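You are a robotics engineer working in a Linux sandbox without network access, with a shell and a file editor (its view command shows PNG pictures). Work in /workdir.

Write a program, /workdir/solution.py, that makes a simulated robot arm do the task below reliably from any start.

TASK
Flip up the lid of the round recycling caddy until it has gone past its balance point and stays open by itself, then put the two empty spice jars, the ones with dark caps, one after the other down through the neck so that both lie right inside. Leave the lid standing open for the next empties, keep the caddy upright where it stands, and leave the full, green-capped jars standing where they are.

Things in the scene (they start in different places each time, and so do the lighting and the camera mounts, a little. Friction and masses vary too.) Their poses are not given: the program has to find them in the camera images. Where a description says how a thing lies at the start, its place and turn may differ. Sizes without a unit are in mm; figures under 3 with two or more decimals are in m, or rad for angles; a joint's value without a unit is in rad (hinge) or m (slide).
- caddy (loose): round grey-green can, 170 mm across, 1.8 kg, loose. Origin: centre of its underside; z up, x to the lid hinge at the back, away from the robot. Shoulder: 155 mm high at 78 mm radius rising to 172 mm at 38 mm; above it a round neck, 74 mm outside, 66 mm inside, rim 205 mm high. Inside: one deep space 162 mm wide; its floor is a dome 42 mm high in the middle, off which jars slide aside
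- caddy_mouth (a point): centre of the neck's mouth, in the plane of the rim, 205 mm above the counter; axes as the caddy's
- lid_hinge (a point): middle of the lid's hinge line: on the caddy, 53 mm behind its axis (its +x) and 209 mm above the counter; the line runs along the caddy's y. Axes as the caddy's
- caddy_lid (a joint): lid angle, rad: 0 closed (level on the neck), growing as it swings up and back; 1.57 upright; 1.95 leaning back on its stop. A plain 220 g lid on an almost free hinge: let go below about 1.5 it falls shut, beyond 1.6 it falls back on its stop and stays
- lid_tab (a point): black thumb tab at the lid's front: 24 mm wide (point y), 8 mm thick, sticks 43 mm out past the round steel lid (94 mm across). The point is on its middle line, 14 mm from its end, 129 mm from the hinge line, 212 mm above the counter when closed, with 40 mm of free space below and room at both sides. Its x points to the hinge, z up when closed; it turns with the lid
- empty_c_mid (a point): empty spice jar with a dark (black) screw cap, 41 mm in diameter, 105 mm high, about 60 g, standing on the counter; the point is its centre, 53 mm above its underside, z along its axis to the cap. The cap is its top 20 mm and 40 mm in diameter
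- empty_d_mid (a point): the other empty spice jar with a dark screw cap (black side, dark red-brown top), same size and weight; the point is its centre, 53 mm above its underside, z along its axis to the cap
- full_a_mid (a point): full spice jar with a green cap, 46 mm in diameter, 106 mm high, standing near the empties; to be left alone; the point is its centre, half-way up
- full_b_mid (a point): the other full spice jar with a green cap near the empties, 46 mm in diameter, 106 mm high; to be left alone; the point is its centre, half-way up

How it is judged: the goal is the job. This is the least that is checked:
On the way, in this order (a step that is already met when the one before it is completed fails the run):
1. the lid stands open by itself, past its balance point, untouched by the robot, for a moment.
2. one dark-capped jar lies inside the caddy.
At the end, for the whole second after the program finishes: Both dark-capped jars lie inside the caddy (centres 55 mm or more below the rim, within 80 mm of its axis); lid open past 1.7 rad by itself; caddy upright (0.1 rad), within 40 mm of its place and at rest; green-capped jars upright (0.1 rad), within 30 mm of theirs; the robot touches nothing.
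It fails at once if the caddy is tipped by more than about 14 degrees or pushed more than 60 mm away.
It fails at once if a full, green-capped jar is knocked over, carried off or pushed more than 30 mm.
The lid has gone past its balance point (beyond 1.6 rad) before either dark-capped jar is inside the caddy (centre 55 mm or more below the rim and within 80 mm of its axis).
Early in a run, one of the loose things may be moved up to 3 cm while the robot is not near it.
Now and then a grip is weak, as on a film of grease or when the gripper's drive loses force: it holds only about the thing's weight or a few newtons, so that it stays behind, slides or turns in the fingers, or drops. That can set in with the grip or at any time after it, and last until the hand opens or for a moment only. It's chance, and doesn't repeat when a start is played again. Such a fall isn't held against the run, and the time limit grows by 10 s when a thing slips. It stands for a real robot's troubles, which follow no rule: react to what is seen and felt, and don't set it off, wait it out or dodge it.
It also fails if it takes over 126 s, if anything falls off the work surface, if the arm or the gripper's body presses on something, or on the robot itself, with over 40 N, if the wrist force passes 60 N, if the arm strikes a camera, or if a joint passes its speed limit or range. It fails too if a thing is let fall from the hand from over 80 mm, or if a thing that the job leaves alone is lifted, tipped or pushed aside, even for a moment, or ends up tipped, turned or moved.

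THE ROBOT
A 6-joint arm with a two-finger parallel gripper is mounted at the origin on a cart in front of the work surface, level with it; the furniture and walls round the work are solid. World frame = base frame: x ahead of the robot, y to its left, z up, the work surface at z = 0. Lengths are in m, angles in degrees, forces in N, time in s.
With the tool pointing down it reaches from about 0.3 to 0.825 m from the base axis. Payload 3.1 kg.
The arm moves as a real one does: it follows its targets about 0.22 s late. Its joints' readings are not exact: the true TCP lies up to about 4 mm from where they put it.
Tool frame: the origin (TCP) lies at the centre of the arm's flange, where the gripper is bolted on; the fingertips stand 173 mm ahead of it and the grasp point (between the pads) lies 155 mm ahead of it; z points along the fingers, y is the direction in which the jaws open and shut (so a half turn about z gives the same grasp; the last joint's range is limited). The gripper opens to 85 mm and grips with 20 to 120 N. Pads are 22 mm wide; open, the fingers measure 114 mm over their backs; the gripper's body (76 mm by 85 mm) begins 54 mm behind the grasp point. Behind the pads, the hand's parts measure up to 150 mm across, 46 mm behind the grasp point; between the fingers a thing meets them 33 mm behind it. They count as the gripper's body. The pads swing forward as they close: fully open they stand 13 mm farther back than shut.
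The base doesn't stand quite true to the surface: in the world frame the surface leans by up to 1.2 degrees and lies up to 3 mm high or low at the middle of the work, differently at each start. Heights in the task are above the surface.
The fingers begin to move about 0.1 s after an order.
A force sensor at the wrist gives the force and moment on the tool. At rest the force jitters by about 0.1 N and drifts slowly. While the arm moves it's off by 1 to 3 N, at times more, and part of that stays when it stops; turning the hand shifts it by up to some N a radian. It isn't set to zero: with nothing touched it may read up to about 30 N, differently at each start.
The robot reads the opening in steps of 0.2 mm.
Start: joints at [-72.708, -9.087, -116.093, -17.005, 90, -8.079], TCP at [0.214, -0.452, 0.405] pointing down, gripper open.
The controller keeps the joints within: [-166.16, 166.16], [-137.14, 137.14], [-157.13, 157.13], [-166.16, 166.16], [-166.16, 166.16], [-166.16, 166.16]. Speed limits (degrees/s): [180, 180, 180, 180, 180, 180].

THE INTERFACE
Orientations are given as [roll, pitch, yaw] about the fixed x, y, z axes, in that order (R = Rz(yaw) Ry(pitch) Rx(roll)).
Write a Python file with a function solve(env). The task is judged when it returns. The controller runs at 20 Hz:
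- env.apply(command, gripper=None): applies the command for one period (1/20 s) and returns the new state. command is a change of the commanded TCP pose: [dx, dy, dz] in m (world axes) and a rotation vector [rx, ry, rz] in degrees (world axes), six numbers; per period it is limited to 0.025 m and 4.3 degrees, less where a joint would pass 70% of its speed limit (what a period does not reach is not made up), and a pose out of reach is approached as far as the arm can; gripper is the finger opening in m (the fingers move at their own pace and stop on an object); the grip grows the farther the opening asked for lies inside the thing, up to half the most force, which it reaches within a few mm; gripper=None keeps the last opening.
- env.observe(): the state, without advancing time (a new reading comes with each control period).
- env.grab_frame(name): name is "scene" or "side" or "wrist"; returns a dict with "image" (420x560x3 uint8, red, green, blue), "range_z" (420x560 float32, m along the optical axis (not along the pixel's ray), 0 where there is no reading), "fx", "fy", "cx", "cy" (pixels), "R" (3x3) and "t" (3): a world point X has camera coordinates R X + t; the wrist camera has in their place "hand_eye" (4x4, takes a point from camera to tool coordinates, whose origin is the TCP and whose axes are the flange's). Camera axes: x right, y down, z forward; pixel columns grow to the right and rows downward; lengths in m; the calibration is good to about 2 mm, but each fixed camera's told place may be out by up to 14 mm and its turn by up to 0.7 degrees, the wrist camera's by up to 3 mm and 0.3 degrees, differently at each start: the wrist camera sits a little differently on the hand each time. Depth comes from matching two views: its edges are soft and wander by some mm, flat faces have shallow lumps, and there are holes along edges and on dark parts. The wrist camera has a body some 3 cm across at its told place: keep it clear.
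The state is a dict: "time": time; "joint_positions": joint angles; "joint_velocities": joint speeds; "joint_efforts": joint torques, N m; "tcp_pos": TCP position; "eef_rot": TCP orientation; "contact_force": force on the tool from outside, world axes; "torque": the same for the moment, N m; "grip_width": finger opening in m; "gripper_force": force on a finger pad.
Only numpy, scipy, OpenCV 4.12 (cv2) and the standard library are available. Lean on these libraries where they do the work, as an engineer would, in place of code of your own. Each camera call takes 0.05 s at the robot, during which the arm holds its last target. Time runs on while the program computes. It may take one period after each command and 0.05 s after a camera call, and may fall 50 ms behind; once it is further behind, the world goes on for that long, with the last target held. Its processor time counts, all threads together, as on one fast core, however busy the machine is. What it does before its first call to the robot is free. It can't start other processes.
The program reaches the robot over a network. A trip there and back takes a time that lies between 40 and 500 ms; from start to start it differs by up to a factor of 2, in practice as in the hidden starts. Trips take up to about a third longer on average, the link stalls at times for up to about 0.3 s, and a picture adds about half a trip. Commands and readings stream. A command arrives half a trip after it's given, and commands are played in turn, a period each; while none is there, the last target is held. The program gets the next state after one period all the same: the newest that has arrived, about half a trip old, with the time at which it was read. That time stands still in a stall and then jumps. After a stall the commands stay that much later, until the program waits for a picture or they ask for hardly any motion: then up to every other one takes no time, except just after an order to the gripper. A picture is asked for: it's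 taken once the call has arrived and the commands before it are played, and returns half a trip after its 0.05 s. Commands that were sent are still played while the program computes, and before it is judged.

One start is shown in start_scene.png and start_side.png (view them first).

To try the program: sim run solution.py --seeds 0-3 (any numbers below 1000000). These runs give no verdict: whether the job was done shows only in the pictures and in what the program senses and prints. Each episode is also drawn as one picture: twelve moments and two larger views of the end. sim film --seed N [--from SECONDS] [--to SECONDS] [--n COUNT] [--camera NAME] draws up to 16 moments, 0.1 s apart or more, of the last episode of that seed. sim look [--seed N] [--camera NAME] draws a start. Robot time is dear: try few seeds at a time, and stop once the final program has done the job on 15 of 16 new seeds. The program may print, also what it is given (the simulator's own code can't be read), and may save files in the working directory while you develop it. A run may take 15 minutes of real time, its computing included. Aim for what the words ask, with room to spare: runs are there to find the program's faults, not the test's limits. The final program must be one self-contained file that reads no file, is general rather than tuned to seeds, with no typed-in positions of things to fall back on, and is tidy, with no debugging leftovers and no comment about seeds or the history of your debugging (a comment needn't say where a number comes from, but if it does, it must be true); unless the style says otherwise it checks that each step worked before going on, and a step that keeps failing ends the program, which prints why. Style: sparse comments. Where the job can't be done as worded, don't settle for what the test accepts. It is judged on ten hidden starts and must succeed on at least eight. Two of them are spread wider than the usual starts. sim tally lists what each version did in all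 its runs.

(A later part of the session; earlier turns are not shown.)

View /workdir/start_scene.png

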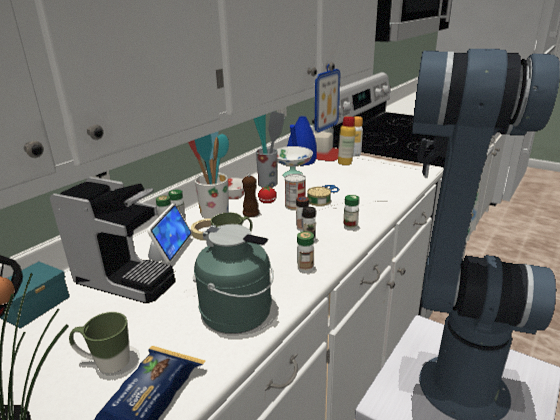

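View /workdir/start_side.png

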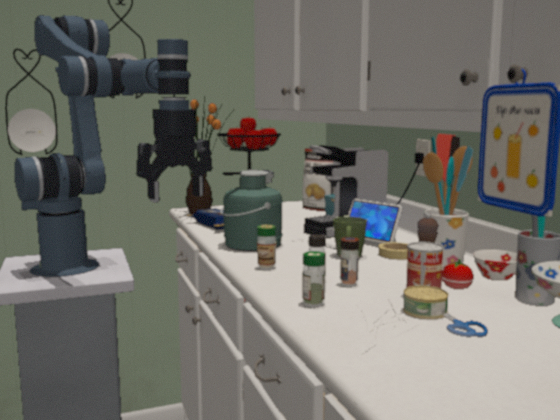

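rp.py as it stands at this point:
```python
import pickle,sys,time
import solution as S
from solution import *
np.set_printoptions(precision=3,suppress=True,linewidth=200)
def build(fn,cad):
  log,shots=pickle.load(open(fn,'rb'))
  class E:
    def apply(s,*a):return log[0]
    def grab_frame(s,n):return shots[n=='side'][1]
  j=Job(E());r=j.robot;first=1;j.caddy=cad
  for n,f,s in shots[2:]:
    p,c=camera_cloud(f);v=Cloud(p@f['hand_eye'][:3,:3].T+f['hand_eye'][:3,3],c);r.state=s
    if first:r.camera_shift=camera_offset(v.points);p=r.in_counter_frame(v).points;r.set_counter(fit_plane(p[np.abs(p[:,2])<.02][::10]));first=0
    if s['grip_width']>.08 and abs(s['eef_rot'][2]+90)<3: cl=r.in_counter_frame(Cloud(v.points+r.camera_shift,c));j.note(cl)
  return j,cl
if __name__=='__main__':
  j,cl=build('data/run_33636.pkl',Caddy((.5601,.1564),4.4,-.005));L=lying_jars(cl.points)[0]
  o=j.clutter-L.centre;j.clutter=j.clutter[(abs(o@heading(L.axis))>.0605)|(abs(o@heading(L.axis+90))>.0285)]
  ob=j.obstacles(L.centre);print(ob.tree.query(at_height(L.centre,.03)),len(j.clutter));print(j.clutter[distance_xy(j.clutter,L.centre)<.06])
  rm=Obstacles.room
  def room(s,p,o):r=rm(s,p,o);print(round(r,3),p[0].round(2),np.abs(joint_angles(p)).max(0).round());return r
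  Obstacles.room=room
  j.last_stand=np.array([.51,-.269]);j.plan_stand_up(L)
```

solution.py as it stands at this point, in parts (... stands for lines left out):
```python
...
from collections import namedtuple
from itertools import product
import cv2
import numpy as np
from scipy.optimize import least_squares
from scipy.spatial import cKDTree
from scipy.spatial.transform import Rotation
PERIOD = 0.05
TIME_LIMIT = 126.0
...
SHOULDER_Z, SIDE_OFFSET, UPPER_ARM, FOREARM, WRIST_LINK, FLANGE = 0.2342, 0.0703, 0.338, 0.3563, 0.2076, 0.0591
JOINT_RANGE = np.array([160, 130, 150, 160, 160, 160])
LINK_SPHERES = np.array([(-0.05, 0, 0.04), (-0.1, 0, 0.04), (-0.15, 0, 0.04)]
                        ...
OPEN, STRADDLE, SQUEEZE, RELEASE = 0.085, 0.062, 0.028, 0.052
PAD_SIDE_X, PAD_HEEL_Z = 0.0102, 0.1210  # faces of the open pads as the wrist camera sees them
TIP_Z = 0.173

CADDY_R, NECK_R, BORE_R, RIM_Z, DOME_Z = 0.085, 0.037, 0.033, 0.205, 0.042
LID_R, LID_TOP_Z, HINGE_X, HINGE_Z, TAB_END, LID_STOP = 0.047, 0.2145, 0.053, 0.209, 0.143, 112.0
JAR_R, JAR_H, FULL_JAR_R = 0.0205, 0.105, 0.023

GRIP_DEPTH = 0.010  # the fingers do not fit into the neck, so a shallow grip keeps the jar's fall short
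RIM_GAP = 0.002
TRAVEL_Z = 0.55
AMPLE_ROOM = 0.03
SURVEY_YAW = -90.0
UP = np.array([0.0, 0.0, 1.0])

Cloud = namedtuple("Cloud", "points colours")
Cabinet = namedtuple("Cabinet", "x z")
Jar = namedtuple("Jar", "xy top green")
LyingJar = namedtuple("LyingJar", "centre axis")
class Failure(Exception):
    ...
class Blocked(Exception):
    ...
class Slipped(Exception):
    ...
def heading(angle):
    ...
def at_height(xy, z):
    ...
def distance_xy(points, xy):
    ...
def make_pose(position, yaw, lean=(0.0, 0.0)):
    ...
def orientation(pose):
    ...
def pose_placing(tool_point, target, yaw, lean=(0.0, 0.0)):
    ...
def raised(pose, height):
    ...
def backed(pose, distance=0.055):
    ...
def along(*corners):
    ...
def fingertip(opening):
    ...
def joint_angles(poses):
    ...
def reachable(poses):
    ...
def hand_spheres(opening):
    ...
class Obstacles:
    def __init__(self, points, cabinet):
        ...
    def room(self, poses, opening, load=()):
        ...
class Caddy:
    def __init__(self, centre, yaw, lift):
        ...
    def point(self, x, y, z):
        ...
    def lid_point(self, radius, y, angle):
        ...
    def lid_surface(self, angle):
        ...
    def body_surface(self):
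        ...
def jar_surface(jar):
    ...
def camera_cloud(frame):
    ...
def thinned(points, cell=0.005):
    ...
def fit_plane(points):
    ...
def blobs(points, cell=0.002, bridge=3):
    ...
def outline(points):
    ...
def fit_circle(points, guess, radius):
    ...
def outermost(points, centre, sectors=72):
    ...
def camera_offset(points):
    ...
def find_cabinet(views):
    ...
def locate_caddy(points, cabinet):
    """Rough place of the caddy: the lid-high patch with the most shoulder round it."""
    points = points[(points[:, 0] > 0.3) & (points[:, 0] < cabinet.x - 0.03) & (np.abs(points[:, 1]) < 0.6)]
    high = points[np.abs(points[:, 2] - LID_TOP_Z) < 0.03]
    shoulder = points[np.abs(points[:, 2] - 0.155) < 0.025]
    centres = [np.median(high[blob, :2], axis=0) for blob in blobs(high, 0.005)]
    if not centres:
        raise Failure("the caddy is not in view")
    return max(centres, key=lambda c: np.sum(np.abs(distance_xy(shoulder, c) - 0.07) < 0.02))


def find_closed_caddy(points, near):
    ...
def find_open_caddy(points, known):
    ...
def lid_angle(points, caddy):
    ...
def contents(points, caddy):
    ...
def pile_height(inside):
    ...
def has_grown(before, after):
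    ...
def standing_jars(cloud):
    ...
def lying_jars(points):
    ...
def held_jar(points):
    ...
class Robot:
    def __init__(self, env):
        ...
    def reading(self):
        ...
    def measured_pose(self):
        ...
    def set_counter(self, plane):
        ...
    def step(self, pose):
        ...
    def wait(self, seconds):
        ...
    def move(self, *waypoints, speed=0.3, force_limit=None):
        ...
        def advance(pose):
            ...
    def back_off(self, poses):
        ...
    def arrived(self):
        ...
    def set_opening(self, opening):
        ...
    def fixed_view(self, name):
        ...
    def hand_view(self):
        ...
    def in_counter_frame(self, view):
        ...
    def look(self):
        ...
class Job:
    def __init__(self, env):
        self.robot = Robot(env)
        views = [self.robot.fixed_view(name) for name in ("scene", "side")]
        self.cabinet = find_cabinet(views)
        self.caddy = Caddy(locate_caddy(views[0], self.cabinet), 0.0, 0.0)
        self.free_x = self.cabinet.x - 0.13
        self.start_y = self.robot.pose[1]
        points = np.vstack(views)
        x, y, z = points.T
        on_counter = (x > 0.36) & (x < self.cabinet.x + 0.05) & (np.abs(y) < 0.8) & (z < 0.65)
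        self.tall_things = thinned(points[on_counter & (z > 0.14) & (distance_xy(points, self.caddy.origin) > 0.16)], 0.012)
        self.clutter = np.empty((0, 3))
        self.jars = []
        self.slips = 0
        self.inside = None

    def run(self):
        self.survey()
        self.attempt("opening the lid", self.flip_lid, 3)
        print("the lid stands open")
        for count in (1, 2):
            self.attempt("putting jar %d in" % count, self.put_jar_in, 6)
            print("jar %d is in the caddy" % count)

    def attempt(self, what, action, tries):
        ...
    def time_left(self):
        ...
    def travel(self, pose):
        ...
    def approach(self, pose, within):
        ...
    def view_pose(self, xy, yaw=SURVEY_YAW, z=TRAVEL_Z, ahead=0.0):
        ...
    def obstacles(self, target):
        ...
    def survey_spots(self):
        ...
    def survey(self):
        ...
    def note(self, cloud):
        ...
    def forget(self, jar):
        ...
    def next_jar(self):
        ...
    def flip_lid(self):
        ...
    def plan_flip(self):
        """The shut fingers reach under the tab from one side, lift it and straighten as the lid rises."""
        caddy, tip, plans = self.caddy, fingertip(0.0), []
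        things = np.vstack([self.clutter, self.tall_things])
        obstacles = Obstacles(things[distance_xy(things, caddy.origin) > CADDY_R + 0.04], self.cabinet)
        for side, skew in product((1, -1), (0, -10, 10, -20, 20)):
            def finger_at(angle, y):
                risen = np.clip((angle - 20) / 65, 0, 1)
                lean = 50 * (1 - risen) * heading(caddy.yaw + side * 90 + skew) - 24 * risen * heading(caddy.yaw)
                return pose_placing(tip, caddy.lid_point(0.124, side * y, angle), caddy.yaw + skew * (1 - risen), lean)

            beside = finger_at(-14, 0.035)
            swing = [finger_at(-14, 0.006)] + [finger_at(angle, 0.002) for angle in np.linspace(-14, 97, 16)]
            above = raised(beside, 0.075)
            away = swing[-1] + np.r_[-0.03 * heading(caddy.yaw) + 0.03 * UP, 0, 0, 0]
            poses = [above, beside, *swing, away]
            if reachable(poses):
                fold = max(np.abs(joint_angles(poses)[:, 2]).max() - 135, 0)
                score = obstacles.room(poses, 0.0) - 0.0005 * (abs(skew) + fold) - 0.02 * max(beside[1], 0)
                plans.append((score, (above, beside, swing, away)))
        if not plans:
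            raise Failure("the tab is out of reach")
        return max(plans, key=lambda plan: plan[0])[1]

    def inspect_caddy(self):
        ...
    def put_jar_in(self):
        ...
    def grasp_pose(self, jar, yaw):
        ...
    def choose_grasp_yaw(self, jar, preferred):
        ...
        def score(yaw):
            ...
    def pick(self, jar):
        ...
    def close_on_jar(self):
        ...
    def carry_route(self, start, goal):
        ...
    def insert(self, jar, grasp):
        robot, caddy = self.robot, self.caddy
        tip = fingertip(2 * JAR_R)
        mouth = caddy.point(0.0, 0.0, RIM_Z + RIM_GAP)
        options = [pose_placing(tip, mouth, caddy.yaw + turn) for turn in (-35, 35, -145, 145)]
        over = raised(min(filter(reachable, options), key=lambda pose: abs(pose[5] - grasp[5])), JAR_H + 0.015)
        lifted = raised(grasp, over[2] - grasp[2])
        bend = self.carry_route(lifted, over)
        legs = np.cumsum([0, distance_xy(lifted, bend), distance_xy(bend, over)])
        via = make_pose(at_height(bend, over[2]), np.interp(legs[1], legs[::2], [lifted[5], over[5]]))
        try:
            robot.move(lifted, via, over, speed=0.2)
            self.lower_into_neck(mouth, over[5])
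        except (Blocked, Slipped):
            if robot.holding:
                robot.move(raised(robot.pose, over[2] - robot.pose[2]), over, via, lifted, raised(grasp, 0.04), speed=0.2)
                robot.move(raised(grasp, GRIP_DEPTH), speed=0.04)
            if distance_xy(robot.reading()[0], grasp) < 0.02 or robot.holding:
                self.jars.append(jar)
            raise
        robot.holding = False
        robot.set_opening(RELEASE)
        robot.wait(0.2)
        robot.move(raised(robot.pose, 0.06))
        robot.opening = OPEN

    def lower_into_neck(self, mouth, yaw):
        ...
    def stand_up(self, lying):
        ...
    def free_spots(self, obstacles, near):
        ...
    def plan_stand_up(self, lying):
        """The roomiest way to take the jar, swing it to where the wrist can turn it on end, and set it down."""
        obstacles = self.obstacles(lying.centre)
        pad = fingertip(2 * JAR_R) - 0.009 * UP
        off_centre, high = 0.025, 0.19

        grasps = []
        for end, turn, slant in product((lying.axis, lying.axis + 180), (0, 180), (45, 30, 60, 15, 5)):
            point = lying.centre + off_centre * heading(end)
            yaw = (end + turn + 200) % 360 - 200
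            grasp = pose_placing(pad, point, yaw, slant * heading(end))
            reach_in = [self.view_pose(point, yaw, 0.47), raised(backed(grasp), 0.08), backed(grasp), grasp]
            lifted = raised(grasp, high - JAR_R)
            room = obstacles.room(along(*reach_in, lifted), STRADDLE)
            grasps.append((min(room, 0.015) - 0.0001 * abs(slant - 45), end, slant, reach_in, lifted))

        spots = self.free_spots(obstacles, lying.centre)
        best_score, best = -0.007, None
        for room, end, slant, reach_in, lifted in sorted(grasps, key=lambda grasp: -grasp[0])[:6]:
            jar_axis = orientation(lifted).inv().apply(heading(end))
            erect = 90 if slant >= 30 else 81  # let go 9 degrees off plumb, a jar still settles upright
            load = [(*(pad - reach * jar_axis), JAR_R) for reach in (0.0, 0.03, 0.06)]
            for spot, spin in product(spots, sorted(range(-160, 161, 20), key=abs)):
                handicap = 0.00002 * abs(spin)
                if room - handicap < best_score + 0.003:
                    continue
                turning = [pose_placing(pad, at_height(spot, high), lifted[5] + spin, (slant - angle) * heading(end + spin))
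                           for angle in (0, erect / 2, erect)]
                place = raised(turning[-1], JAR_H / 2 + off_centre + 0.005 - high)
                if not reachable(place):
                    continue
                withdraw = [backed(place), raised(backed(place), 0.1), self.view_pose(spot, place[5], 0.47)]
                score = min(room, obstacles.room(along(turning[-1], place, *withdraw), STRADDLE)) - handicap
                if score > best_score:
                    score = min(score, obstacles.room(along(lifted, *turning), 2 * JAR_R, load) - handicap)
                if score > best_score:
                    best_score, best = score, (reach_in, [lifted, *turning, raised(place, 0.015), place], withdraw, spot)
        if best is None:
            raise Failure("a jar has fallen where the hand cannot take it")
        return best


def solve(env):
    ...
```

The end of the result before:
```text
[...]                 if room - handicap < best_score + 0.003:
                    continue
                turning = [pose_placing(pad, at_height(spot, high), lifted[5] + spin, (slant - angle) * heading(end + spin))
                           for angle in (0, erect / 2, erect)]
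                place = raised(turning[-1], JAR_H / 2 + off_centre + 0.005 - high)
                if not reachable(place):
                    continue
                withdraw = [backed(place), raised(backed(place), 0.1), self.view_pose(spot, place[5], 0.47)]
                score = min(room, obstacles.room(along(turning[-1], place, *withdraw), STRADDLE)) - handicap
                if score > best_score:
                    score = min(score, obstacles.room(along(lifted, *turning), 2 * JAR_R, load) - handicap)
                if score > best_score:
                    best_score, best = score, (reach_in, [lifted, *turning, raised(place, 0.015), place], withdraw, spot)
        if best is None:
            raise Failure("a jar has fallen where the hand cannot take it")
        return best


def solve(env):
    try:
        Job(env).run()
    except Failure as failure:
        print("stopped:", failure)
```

```bash
cd /workdir; sim film --seed 11 --from 30.8 --to 38.3 --n 16
```

View /workdir/pics/part_4_11.png

```text
picture: /workdir/pics/part_4_11.png
```

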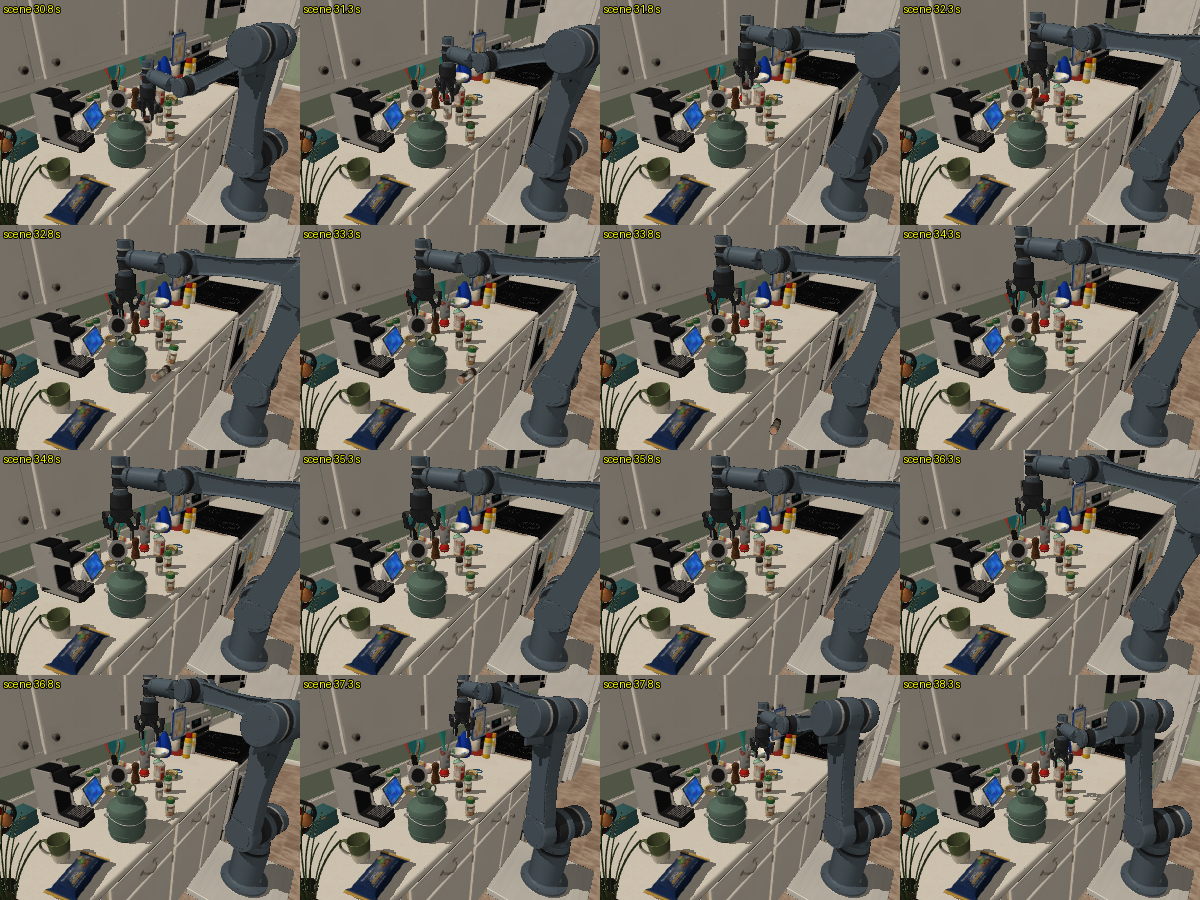

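```bash
cd /workdir; python3 - <<'E'
s=open('solution.py').read()
def rep(a,b):
    global s
    assert s.count(a)==1,a
    s=s.replace(a,b)
rep("TRAVEL_Z = 0.55\n","TRAVEL_Z = 0.55\nNEAR_X = 0.33  # what the fixed cameras see nearer than this is the robot itself\n")
rep("(points[:, 0] > 0.3) &","(points[:, 0] > NEAR_X) &")
rep('''        on_counter = (x > 0.36) & (x < self.cabinet.x + 0.05) & (np.abs(y) < 0.8) & (z < 0.65)
        self.tall_things = thinned(points[on_counter & (z > 0.14) & (distance_xy(points, self.caddy.origin) > 0.16)], 0.012)
''','''        tall = (x > NEAR_X) & (x < self.cabinet.x + 0.05) & (np.abs(y) < 0.8) & (z > 0.14) & (z < 0.65)
        self.tall_things = thinned(points[tall & (distance_xy(points, self.caddy.origin) > 0.16)], 0.012)
''')
rep('''                turning = [pose_placing(pad, at_height(spot, high), lifted[5] + spin, (slant - angle) * heading(end + spin))
                           for angle in (0, erect / 2, erect)]''','''                turning = [pose_placing(pad, at_height(spot, high), lifted[5] + spin, lean * heading(end + spin))
                           for lean in np.linspace(slant, slant - erect, 3)]''')
rep('''                robot.move(raised(robot.pose, over[2] - robot.pose[2]), over, via, lifted, raised(grasp, 0.04), speed=0.2)
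''','''                out_of_neck = raised(robot.pose, over[2] - robot.pose[2])
                robot.move(out_of_neck, over, via, lifted, raised(grasp, 0.04), speed=0.2)
''')
rep('''                return pose_placing(tip, caddy.lid_point(0.124, side * y, angle), caddy.yaw + skew * (1 - risen), lean)
''','''                under_tab = caddy.lid_point(0.124, side * y, angle)
                return pose_placing(tip, under_tab, caddy.yaw + skew * (1 - risen), lean)
''')
open('solution.py','w').write(s)
E
awk 'length>120{print FILENAME": "FNR}' solution.py
cat > rp5.py <<'E'
from rp import *
j,cl=build('data/run_33636.pkl',Caddy((.5601,.1564),4.4,-.005));j.clutter=j.clutter[distance_xy(j.clutter,(.56,.156))>.13];j.jars=[]
for x,y in product((.46,.52,.59),(-.09,.05,.2)):
  o=[]
  for yaw in(-60,-45,-30,-10,0,10,30,45,60):
    j.caddy=Caddy((x,y),yaw,0)
    try:
      a,b,s,w=j.plan_flip();T=np.vstack([j.clutter,j.tall_things]);ob=Obstacles(T[distance_xy(T,(x,y))>.125],Cabinet(j.cabinet.x+.02,j.cabinet.z))
      ins=[p for p in [pose_placing(fingertip(.04),j.caddy.point(0.,0.,.207),yaw+t) for t in(-35,35,-145,145)] if reachable(p)]
      o.append('%3.0f/%d/%d'%(1e3*ob.room(along(j.view_pose((x,y),yaw,.52,.06),a,b,*s,w),0),b[5]-yaw,len(ins)))
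    except Failure:o.append('FAIL')
  print(x,y,*o)
E
python3 rp5.py; sim run solution.py --seeds 100-103
```

```text
solution.py: 913
0.46 -0.09  30/0/3  30/0/3  30/0/4  30/0/4  30/0/3  30/0/3  30/0/3  30/0/3  30/0/3
0.46 0.05  30/10/3  30/0/3  30/0/3  30/0/4  30/0/4  30/0/4  30/0/3  30/0/3  30/0/3
0.46 0.2  27/0/3  30/-10/3  30/-10/3  30/0/3  30/0/3  30/0/4  30/0/4  30/0/3  30/0/3
0.52 -0.09  30/20/3  30/0/3  30/0/4  30/0/4  30/0/3  30/0/3  30/0/3  30/0/3  26/-20/3
0.52 0.05  20/20/3  28/0/3  30/0/3  30/0/4  30/0/4  30/0/4  30/0/3  28/0/3  23/-20/3
0.52 0.2  30/0/3  30/20/3  30/10/3  30/0/3  30/0/4  30/0/4  30/0/3  29/0/3  30/0/3
0.59 -0.09  30/0/3  30/0/3  30/0/4  30/0/4  30/0/3  30/0/3  30/0/3  30/0/3  30/0/3
0.59 0.05  30/0/3  30/0/3  30/0/3  30/0/4  30/0/4  30/0/4  30/0/3  30/0/3  30/0/3
0.59 0.2  30/0/3  30/0/3  30/0/3  28/0/3  27/0/4  29/0/4  30/-10/3  30/0/3  30/0/3
seed 100: ran (65.53 s, 0.43 s of it while the program computed)
  peaks (forces smoothed over 0.04 s; joint_speed as a share of its limit): {'wrist_N': 5.31, 'joint_speed': 0.4}
  printed:
    the lid stands open
    jar 1 is in the caddy
    jar 2 is in the caddy
seed 101: ran (57.95 s, 0.39 s of it while the program computed)
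  peaks (forces smoothed over 0.04 s; joint_speed as a share of its limit): {'wrist_N': 4.11, 'joint_speed': 0.38}
  printed:
    the lid stands open
    jar 1 is in the caddy
    jar 2 is in the caddy
seed 102: ran (62.84 s, 0.35 s of it while the program computed)
  peaks (forces smoothed over 0.04 s; joint_speed as a share of its limit): {'wrist_N': 5.46, 'joint_speed': 0.38}
  printed:
    the lid stands open
    jar 1 is in the caddy
    jar 2 is in the caddy
seed 103: ran (64.58 s, 0.34 s of it while the program computed)
  peaks (forces smoothed over 0.04 s; joint_speed as a share of its limit): {'wrist_N': 5.48, 'joint_speed': 0.4}
  printed:
    the lid stands open
    jar 1 is in the caddy
    jar 2 is in the caddy
seed 100 drawn, picture: /workdir/pics/film_42_100.png
seed 101 drawn, picture: /workdir/pics/film_42_101.png
seed 102 drawn, picture: /workdir/pics/film_42_102.png
seed 103 drawn, picture: /workdir/pics/film_42_103.png
4 run
```

```bash
cd /workdir; cat > ends.py <<'E'
import cv2,sys,glob,numpy as np
im=[]
for s in sys.argv[1:]:
    f=sorted(glob.glob('pics/film_*_%s.png'%s),key=lambda n:int(n.split('_')[1]))[-1];I=cv2.imread(f)
    r=np.hstack([cv2.resize(I[:225,:300],(400,300)),cv2.resize(I[450:675,900:],(400,300)),cv2.resize(I[675:],(800,300))]);cv2.putText(r,s,(5,290),0,1,(0,0,255),2);im.append(r)
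cv2.imwrite('m.png',np.vstack(im))
E
python3 ends.py 100 101 102 103
for k in 20 -20; do sed "s/(0, -10, 10, -20, 20)/($k,)/; s/for count in (1, 2)/for count in ()/" solution.py | cat - hooks.py > devskew.py; sim run devskew.py --seeds 10 | grep -e peaks -e flip -e lid -e _caddy; done
sed "s/(45, 30, 60, 15, 5)/(15, 5)/" solution.py | cat - hooks.py drop.py > devdrop.py;  sim run devdrop.py --seeds 16 | grep -v -e find_c -e camera_off -e lid_angle -e find_open
```

View /workdir/m.png

```text
  peaks (forces smoothed over 0.04 s; joint_speed as a share of its limit): {'wrist_N': 3.65, 'joint_speed': 0.39}
      11.1 find_closed_caddy (array([ 0.5362, -0.0217, -0.0011]), -35.0)
      13.3 find_closed_caddy (array([ 0.5365, -0.0224, -0.0008]), -35.0)
      flip [  0.427   -0.1405   0.2894 -12.9217 -48.3014 -14.9772]
      23.1 find_open_caddy (array([ 0.5364, -0.0202, -0.0027]), -35.0)
      23.1 lid_angle 107.44333364473839
    the lid stands open
  peaks (forces smoothed over 0.04 s; joint_speed as a share of its limit): {'wrist_N': 3.41, 'joint_speed': 0.38}
      11.0 find_closed_caddy (array([ 0.5365, -0.0217, -0.0012]), -35.0)
      13.3 find_closed_caddy (array([ 0.5361, -0.0223, -0.0009]), -34.9)
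      flip [  0.6094   0.1211   0.2893  40.9051  28.7537 -54.8952]
      23.1 find_open_caddy (array([ 0.5327, -0.0236, -0.0028]), -34.9)
      23.1 lid_angle 105.07818872098733
    the lid stands open
seed 16: ran (90.52 s, 0.82 s of it while the program computed)
  peaks (forces smoothed over 0.04 s; joint_speed as a share of its limit): {'wrist_N': 5.11, 'joint_speed': 0.44}
  printed:
      5.5 standing_jars G(0.427 -0.308 0.1055) G(0.551 -0.230 0.1051) D(0.509 -0.271 0.1051) D(0.447 -0.155 0.1049)
      7.4 standing_jars G(0.426 -0.307 0.1046) G(0.550 -0.229 0.1043) D(0.509 -0.270 0.1040) D(0.447 -0.154 0.1040)
      9.2 standing_jars D(0.447 -0.153 0.1029)
      11.4 standing_jars 
      flip [  0.5073  -0.019    0.2864   4.3629 -49.8093   5.0058]
    the lid stands open
      yaw -90 room 0.03
      26.8 standing_jars G(0.549 -0.229 0.1020) D(0.446 -0.155 0.1020)
      yaw -90 room 0.03
      forced drop [ 0.4493 -0.1538  0.4707]
    putting jar 1 in: the jar left the fingers
      yaw -130 room 0.03
      36.3 standing_jars G(0.427 -0.307 0.1028) G(0.550 -0.228 0.1029) D(0.510 -0.269 0.1027)
      yaw -130 room 0.03
      43.9 held_jar (array([0.0032, 0.    , 0.1587]), array([0.0237, 0.    , 0.9997]))
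      52.7 pile_height 0.11646849641586976
    jar 1 is in the caddy
      54.9 standing_jars 
      54.9 lying_jars [LyingJar(centre=array([ 0.5842, -0.0451,  0.0176]), axis=23.180301666259766)]
      56.4 standing_jars 
      56.4 lying_jars [LyingJar(centre=array([ 0.584 , -0.046 ,  0.0174]), axis=22.810199737548828)]
      56.6 standup [   0.5226   -0.0718    0.1725  -13.8269   -5.8152 -157.1898] [  0.4234   0.0813   0.1478 -14.6337  64.3573 -77.1898]
      yaw -90 room 0.03
      72.5 standing_jars D(0.456 -0.049 0.1001)
      yaw -90 room 0.03
      73.9 standing_jars D(0.456 -0.049 0.1004)
      yaw -90 room 0.03
      80.4 held_jar (array([0.0015, 0.    , 0.1605]), array([-0.0071,  0.    ,  1.    ]))
      89.0 pile_height 0.12639568620086036
    jar 2 is in the caddy
    data/run_33636.pkl 89.0
seed 16 drawn, picture: /workdir/pics/film_45_16.png
1 run
```

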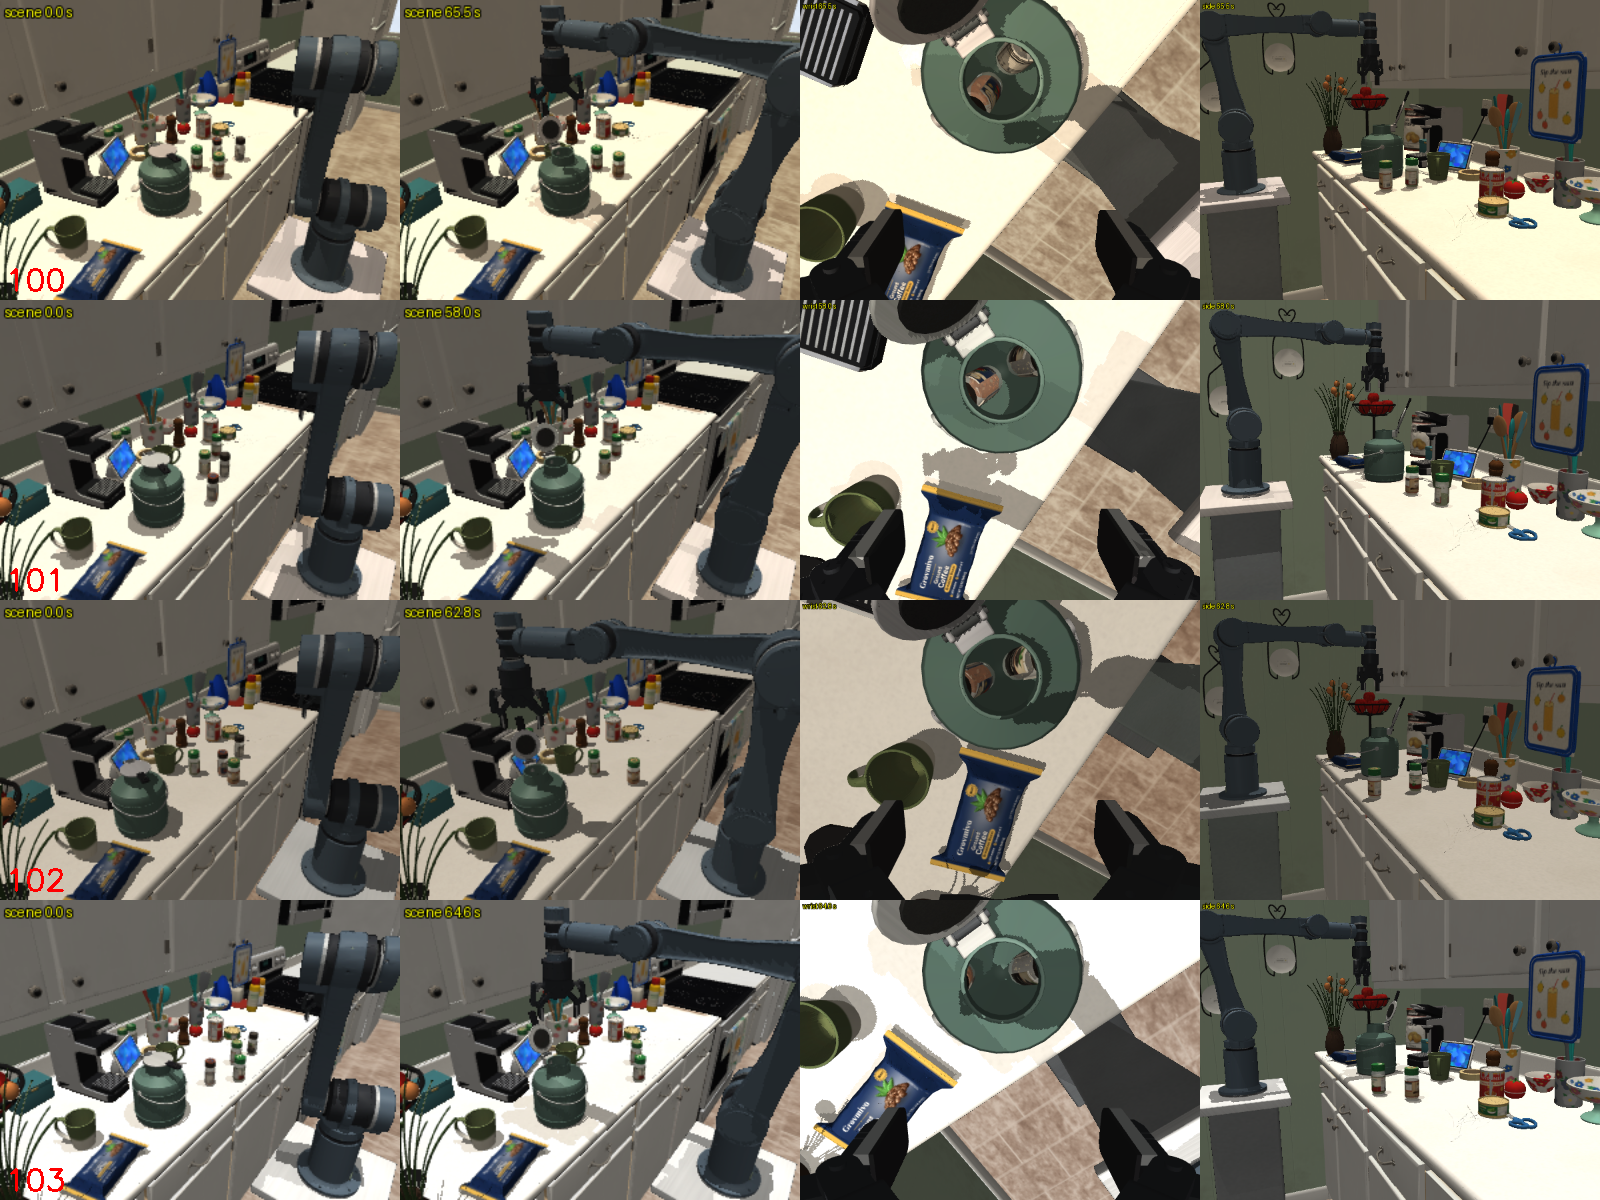

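```bash
cd /workdir; sed -n 913p solution.py | wc -c; sim run solution.py --seeds 104-109 | grep -v drawn; python3 ends.py 104 105 106 107 108 109
```

View /workdir/m.png

```text
122
seed 104: ran (67.98 s, 0.41 s of it while the program computed)
  peaks (forces smoothed over 0.04 s; joint_speed as a share of its limit): {'wrist_N': 5.39, 'joint_speed': 0.39}
  printed:
    the lid stands open
    putting jar 1 in: the jar left the fingers
    jar 1 is in the caddy
    jar 2 is in the caddy
seed 105: ran (64.83 s, 0.33 s of it while the program computed)
  peaks (forces smoothed over 0.04 s; joint_speed as a share of its limit): {'wrist_N': 5.65, 'joint_speed': 0.39}
  printed:
    the lid stands open
    jar 1 is in the caddy
    jar 2 is in the caddy
seed 106: ran (61.15 s, 0.36 s of it while the program computed)
  peaks (forces smoothed over 0.04 s; joint_speed as a share of its limit): {'wrist_N': 4.84, 'joint_speed': 0.41}
  printed:
    the lid stands open
    jar 1 is in the caddy
    jar 2 is in the caddy
seed 107: ran (63.11 s, 0.36 s of it while the program computed)
  peaks (forces smoothed over 0.04 s; joint_speed as a share of its limit): {'wrist_N': 3.98, 'joint_speed': 0.4}
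  printed:
    the lid stands open
    jar 1 is in the caddy
    jar 2 is in the caddy
seed 108: ran (63.63 s, 0.46 s of it while the program computed)
  peaks (forces smoothed over 0.04 s; joint_speed as a share of its limit): {'wrist_N': 4.94, 'joint_speed': 0.4}
  printed:
    the lid stands open
    jar 1 is in the caddy
    jar 2 is in the caddy
seed 109: ran (67.92 s, 0.38 s of it while the program computed)
  peaks (forces smoothed over 0.04 s; joint_speed as a share of its limit): {'wrist_N': 5.25, 'joint_speed': 0.4}
  printed:
    the lid stands open
    jar 1 is in the caddy
    jar 2 is in the caddy
6 run
```

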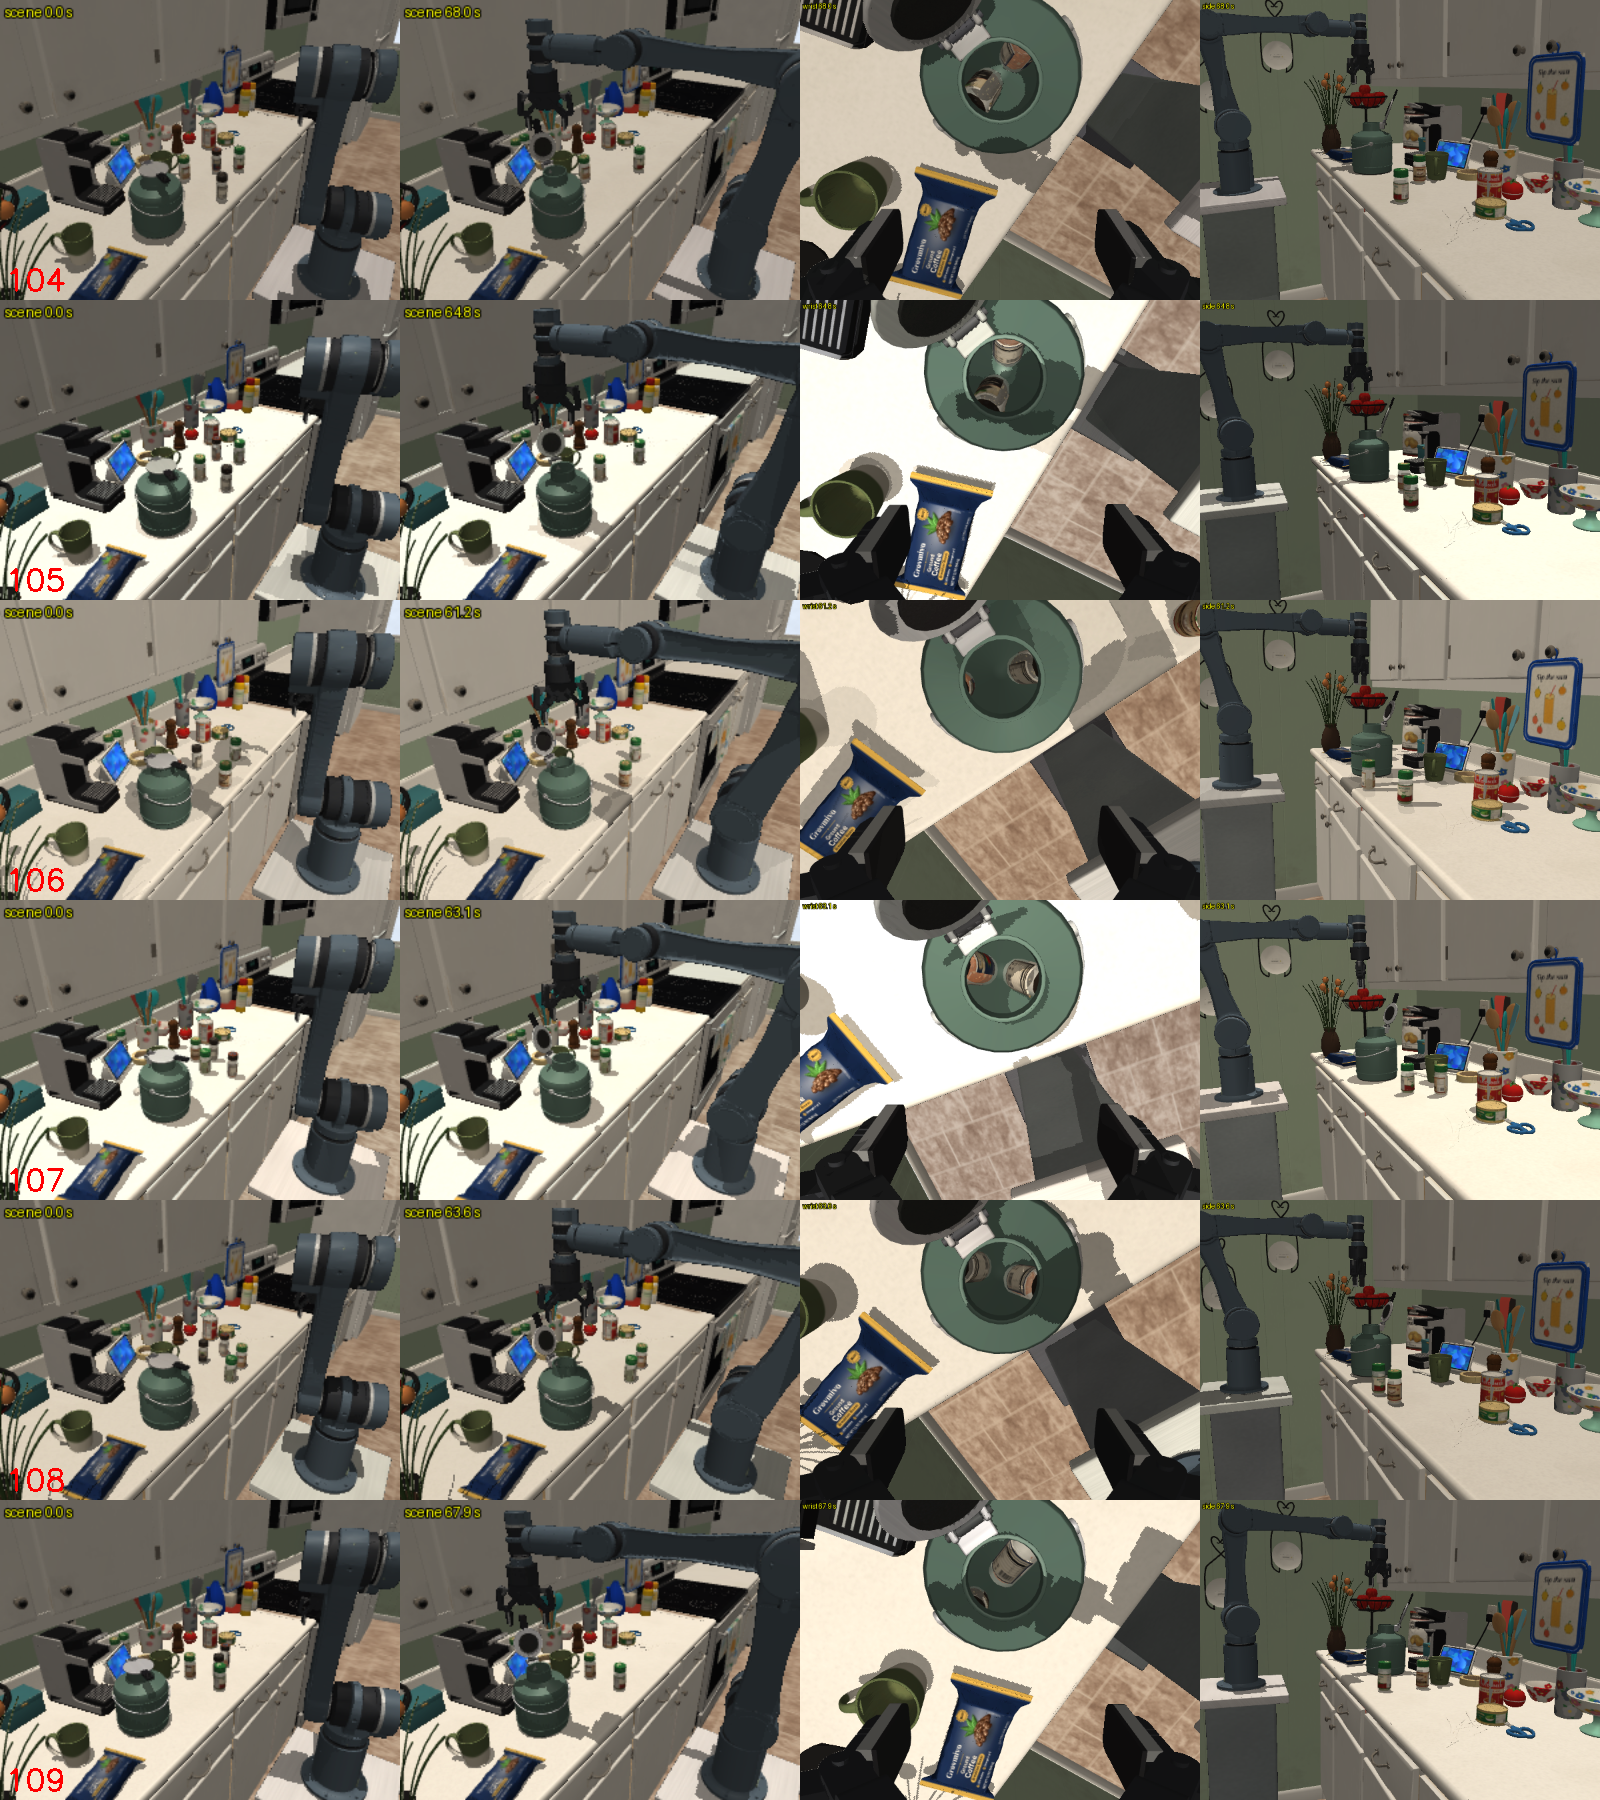

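```bash
cd /workdir; sim run solution.py --seeds 110-115 | grep -v drawn; python3 ends.py 110 111 112 113 114 115
```

View /workdir/m.png

```text
seed 110: ran (68.36 s, 0.44 s of it while the program computed)
  peaks (forces smoothed over 0.04 s; joint_speed as a share of its limit): {'wrist_N': 4.77, 'joint_speed': 0.37}
  printed:
    the lid stands open
    putting jar 1 in: the jar left the fingers
    jar 1 is in the caddy
    jar 2 is in the caddy
seed 111: ran (65.14 s, 0.36 s of it while the program computed)
  peaks (forces smoothed over 0.04 s; joint_speed as a share of its limit): {'wrist_N': 5.4, 'joint_speed': 0.39}
  printed:
    the lid stands open
    jar 1 is in the caddy
    jar 2 is in the caddy
seed 112: ran (63.76 s, 0.4 s of it while the program computed)
  peaks (forces smoothed over 0.04 s; joint_speed as a share of its limit): {'wrist_N': 4.92, 'joint_speed': 0.52}
  printed:
    the lid stands open
    jar 1 is in the caddy
    jar 2 is in the caddy
seed 113: ran (62.89 s, 0.42 s of it while the program computed)
  peaks (forces smoothed over 0.04 s; joint_speed as a share of its limit): {'wrist_N': 5.07, 'joint_speed': 0.41}
  printed:
    the lid stands open
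    jar 1 is in the caddy
    jar 2 is in the caddy
seed 114: ran (62.22 s, 0.38 s of it while the program computed)
  peaks (forces smoothed over 0.04 s; joint_speed as a share of its limit): {'wrist_N': 4.99, 'joint_speed': 0.4}
  printed:
    the lid stands open
    jar 1 is in the caddy
    jar 2 is in the caddy
seed 115: ran (74.03 s, 0.36 s of it while the program computed)
  peaks (forces smoothed over 0.04 s; joint_speed as a share of its limit): {'wrist_N': 5.12, 'joint_speed': 0.41}
  printed:
    the lid stands open
    jar 1 is in the caddy
    putting jar 2 in: the jar left the fingers
    jar 2 is in the caddy
6 run
```

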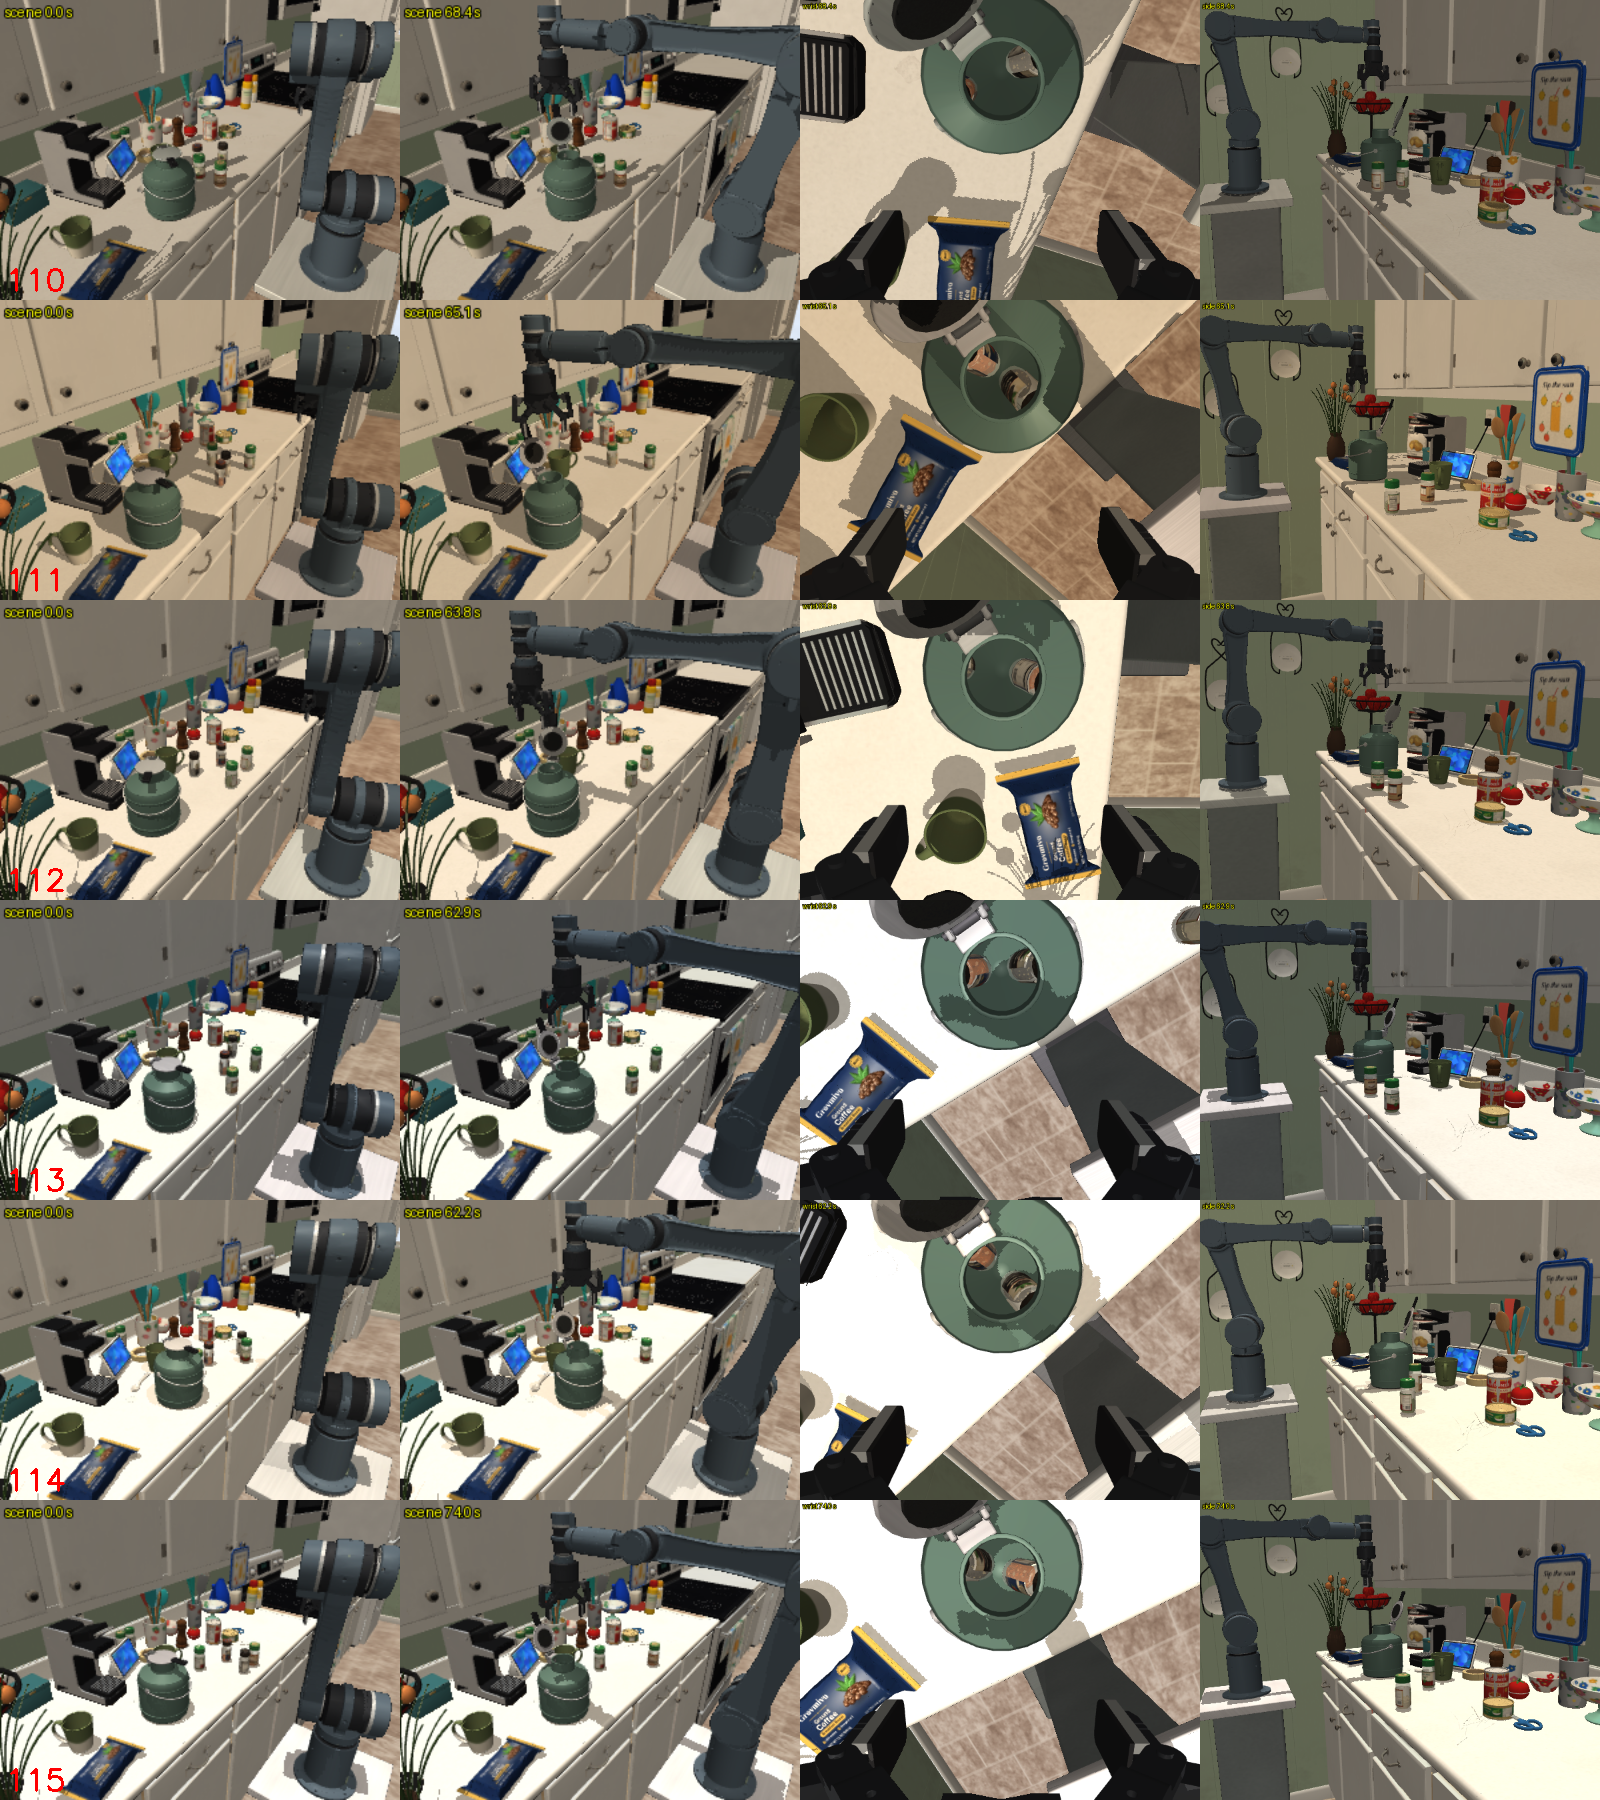

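```bash
cd /workdir; sim tally | tail -40; grep -n -i -e seed -e pickle -e 'open(' solution.py; mkdir -p dev; mv a.py cap*.py dev*.py drop*.py ends.py hooks.py kin.py off.py rp*.py shots.py spread.py touch.py viz.py m.png data dev/; ls
```

```text
versions 1-2: 4 runs
version 3, dev.py: 1 runs, on seeds 2; peak wrist force 6 N, highest fall 49 mm, largest shift of a thing to be left alone 2 mm
version 4, spread.py: 20 runs, on seeds 10-29; peak wrist force 1 N, highest fall 0 mm, largest shift of a thing to be left alone 0 mm
version 5, touch.py: 2 runs, on seeds 2-3; peak wrist force 13 N, highest fall 0 mm, largest shift of a thing to be left alone 1 mm
version 6, dev.py: 4 runs, on seeds 10,12,16,25; peak wrist force 6 N, highest fall 55 mm, largest shift of a thing to be left alone 437 mm
version 7, devdrop.py: 2 runs, on seeds 13,16; peak wrist force 5 N, highest fall 207 mm, largest shift of a thing to be left alone 1 mm
version 8, devdrop.py: 3 runs, on seeds 11,16,18; peak wrist force 6 N, highest fall 1392 mm, largest shift of a thing to be left alone 2 mm
version 9, devdrop.py: 1 runs, on seeds 11; peak wrist force 5 N, highest fall 916 mm, largest shift of a thing to be left alone 2 mm
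version 10, devdrop2.py: 1 runs, on seeds 20; peak wrist force 5 N, highest fall 126 mm, largest shift of a thing to be left alone 1 mm
version 11, solution.py as it stands: 16 runs, on seeds 100-115; peak wrist force 6 N, highest fall 55 mm, largest shift of a thing to be left alone 3 mm
version 12, devskew.py: 1 runs, on seeds 10; peak wrist force 4 N, highest fall 0 mm, largest shift of a thing to be left alone 3 mm
version 13, devskew.py: 1 runs, on seeds 10; peak wrist force 3 N, highest fall 0 mm, largest shift of a thing to be left alone 5 mm
version 14, devdrop.py: 1 runs, on seeds 16; peak wrist force 5 N, highest fall 190 mm, largest shift of a thing to be left alone 1 mm
dev
pics
solution.py
start_scene.png
start_side.png
```

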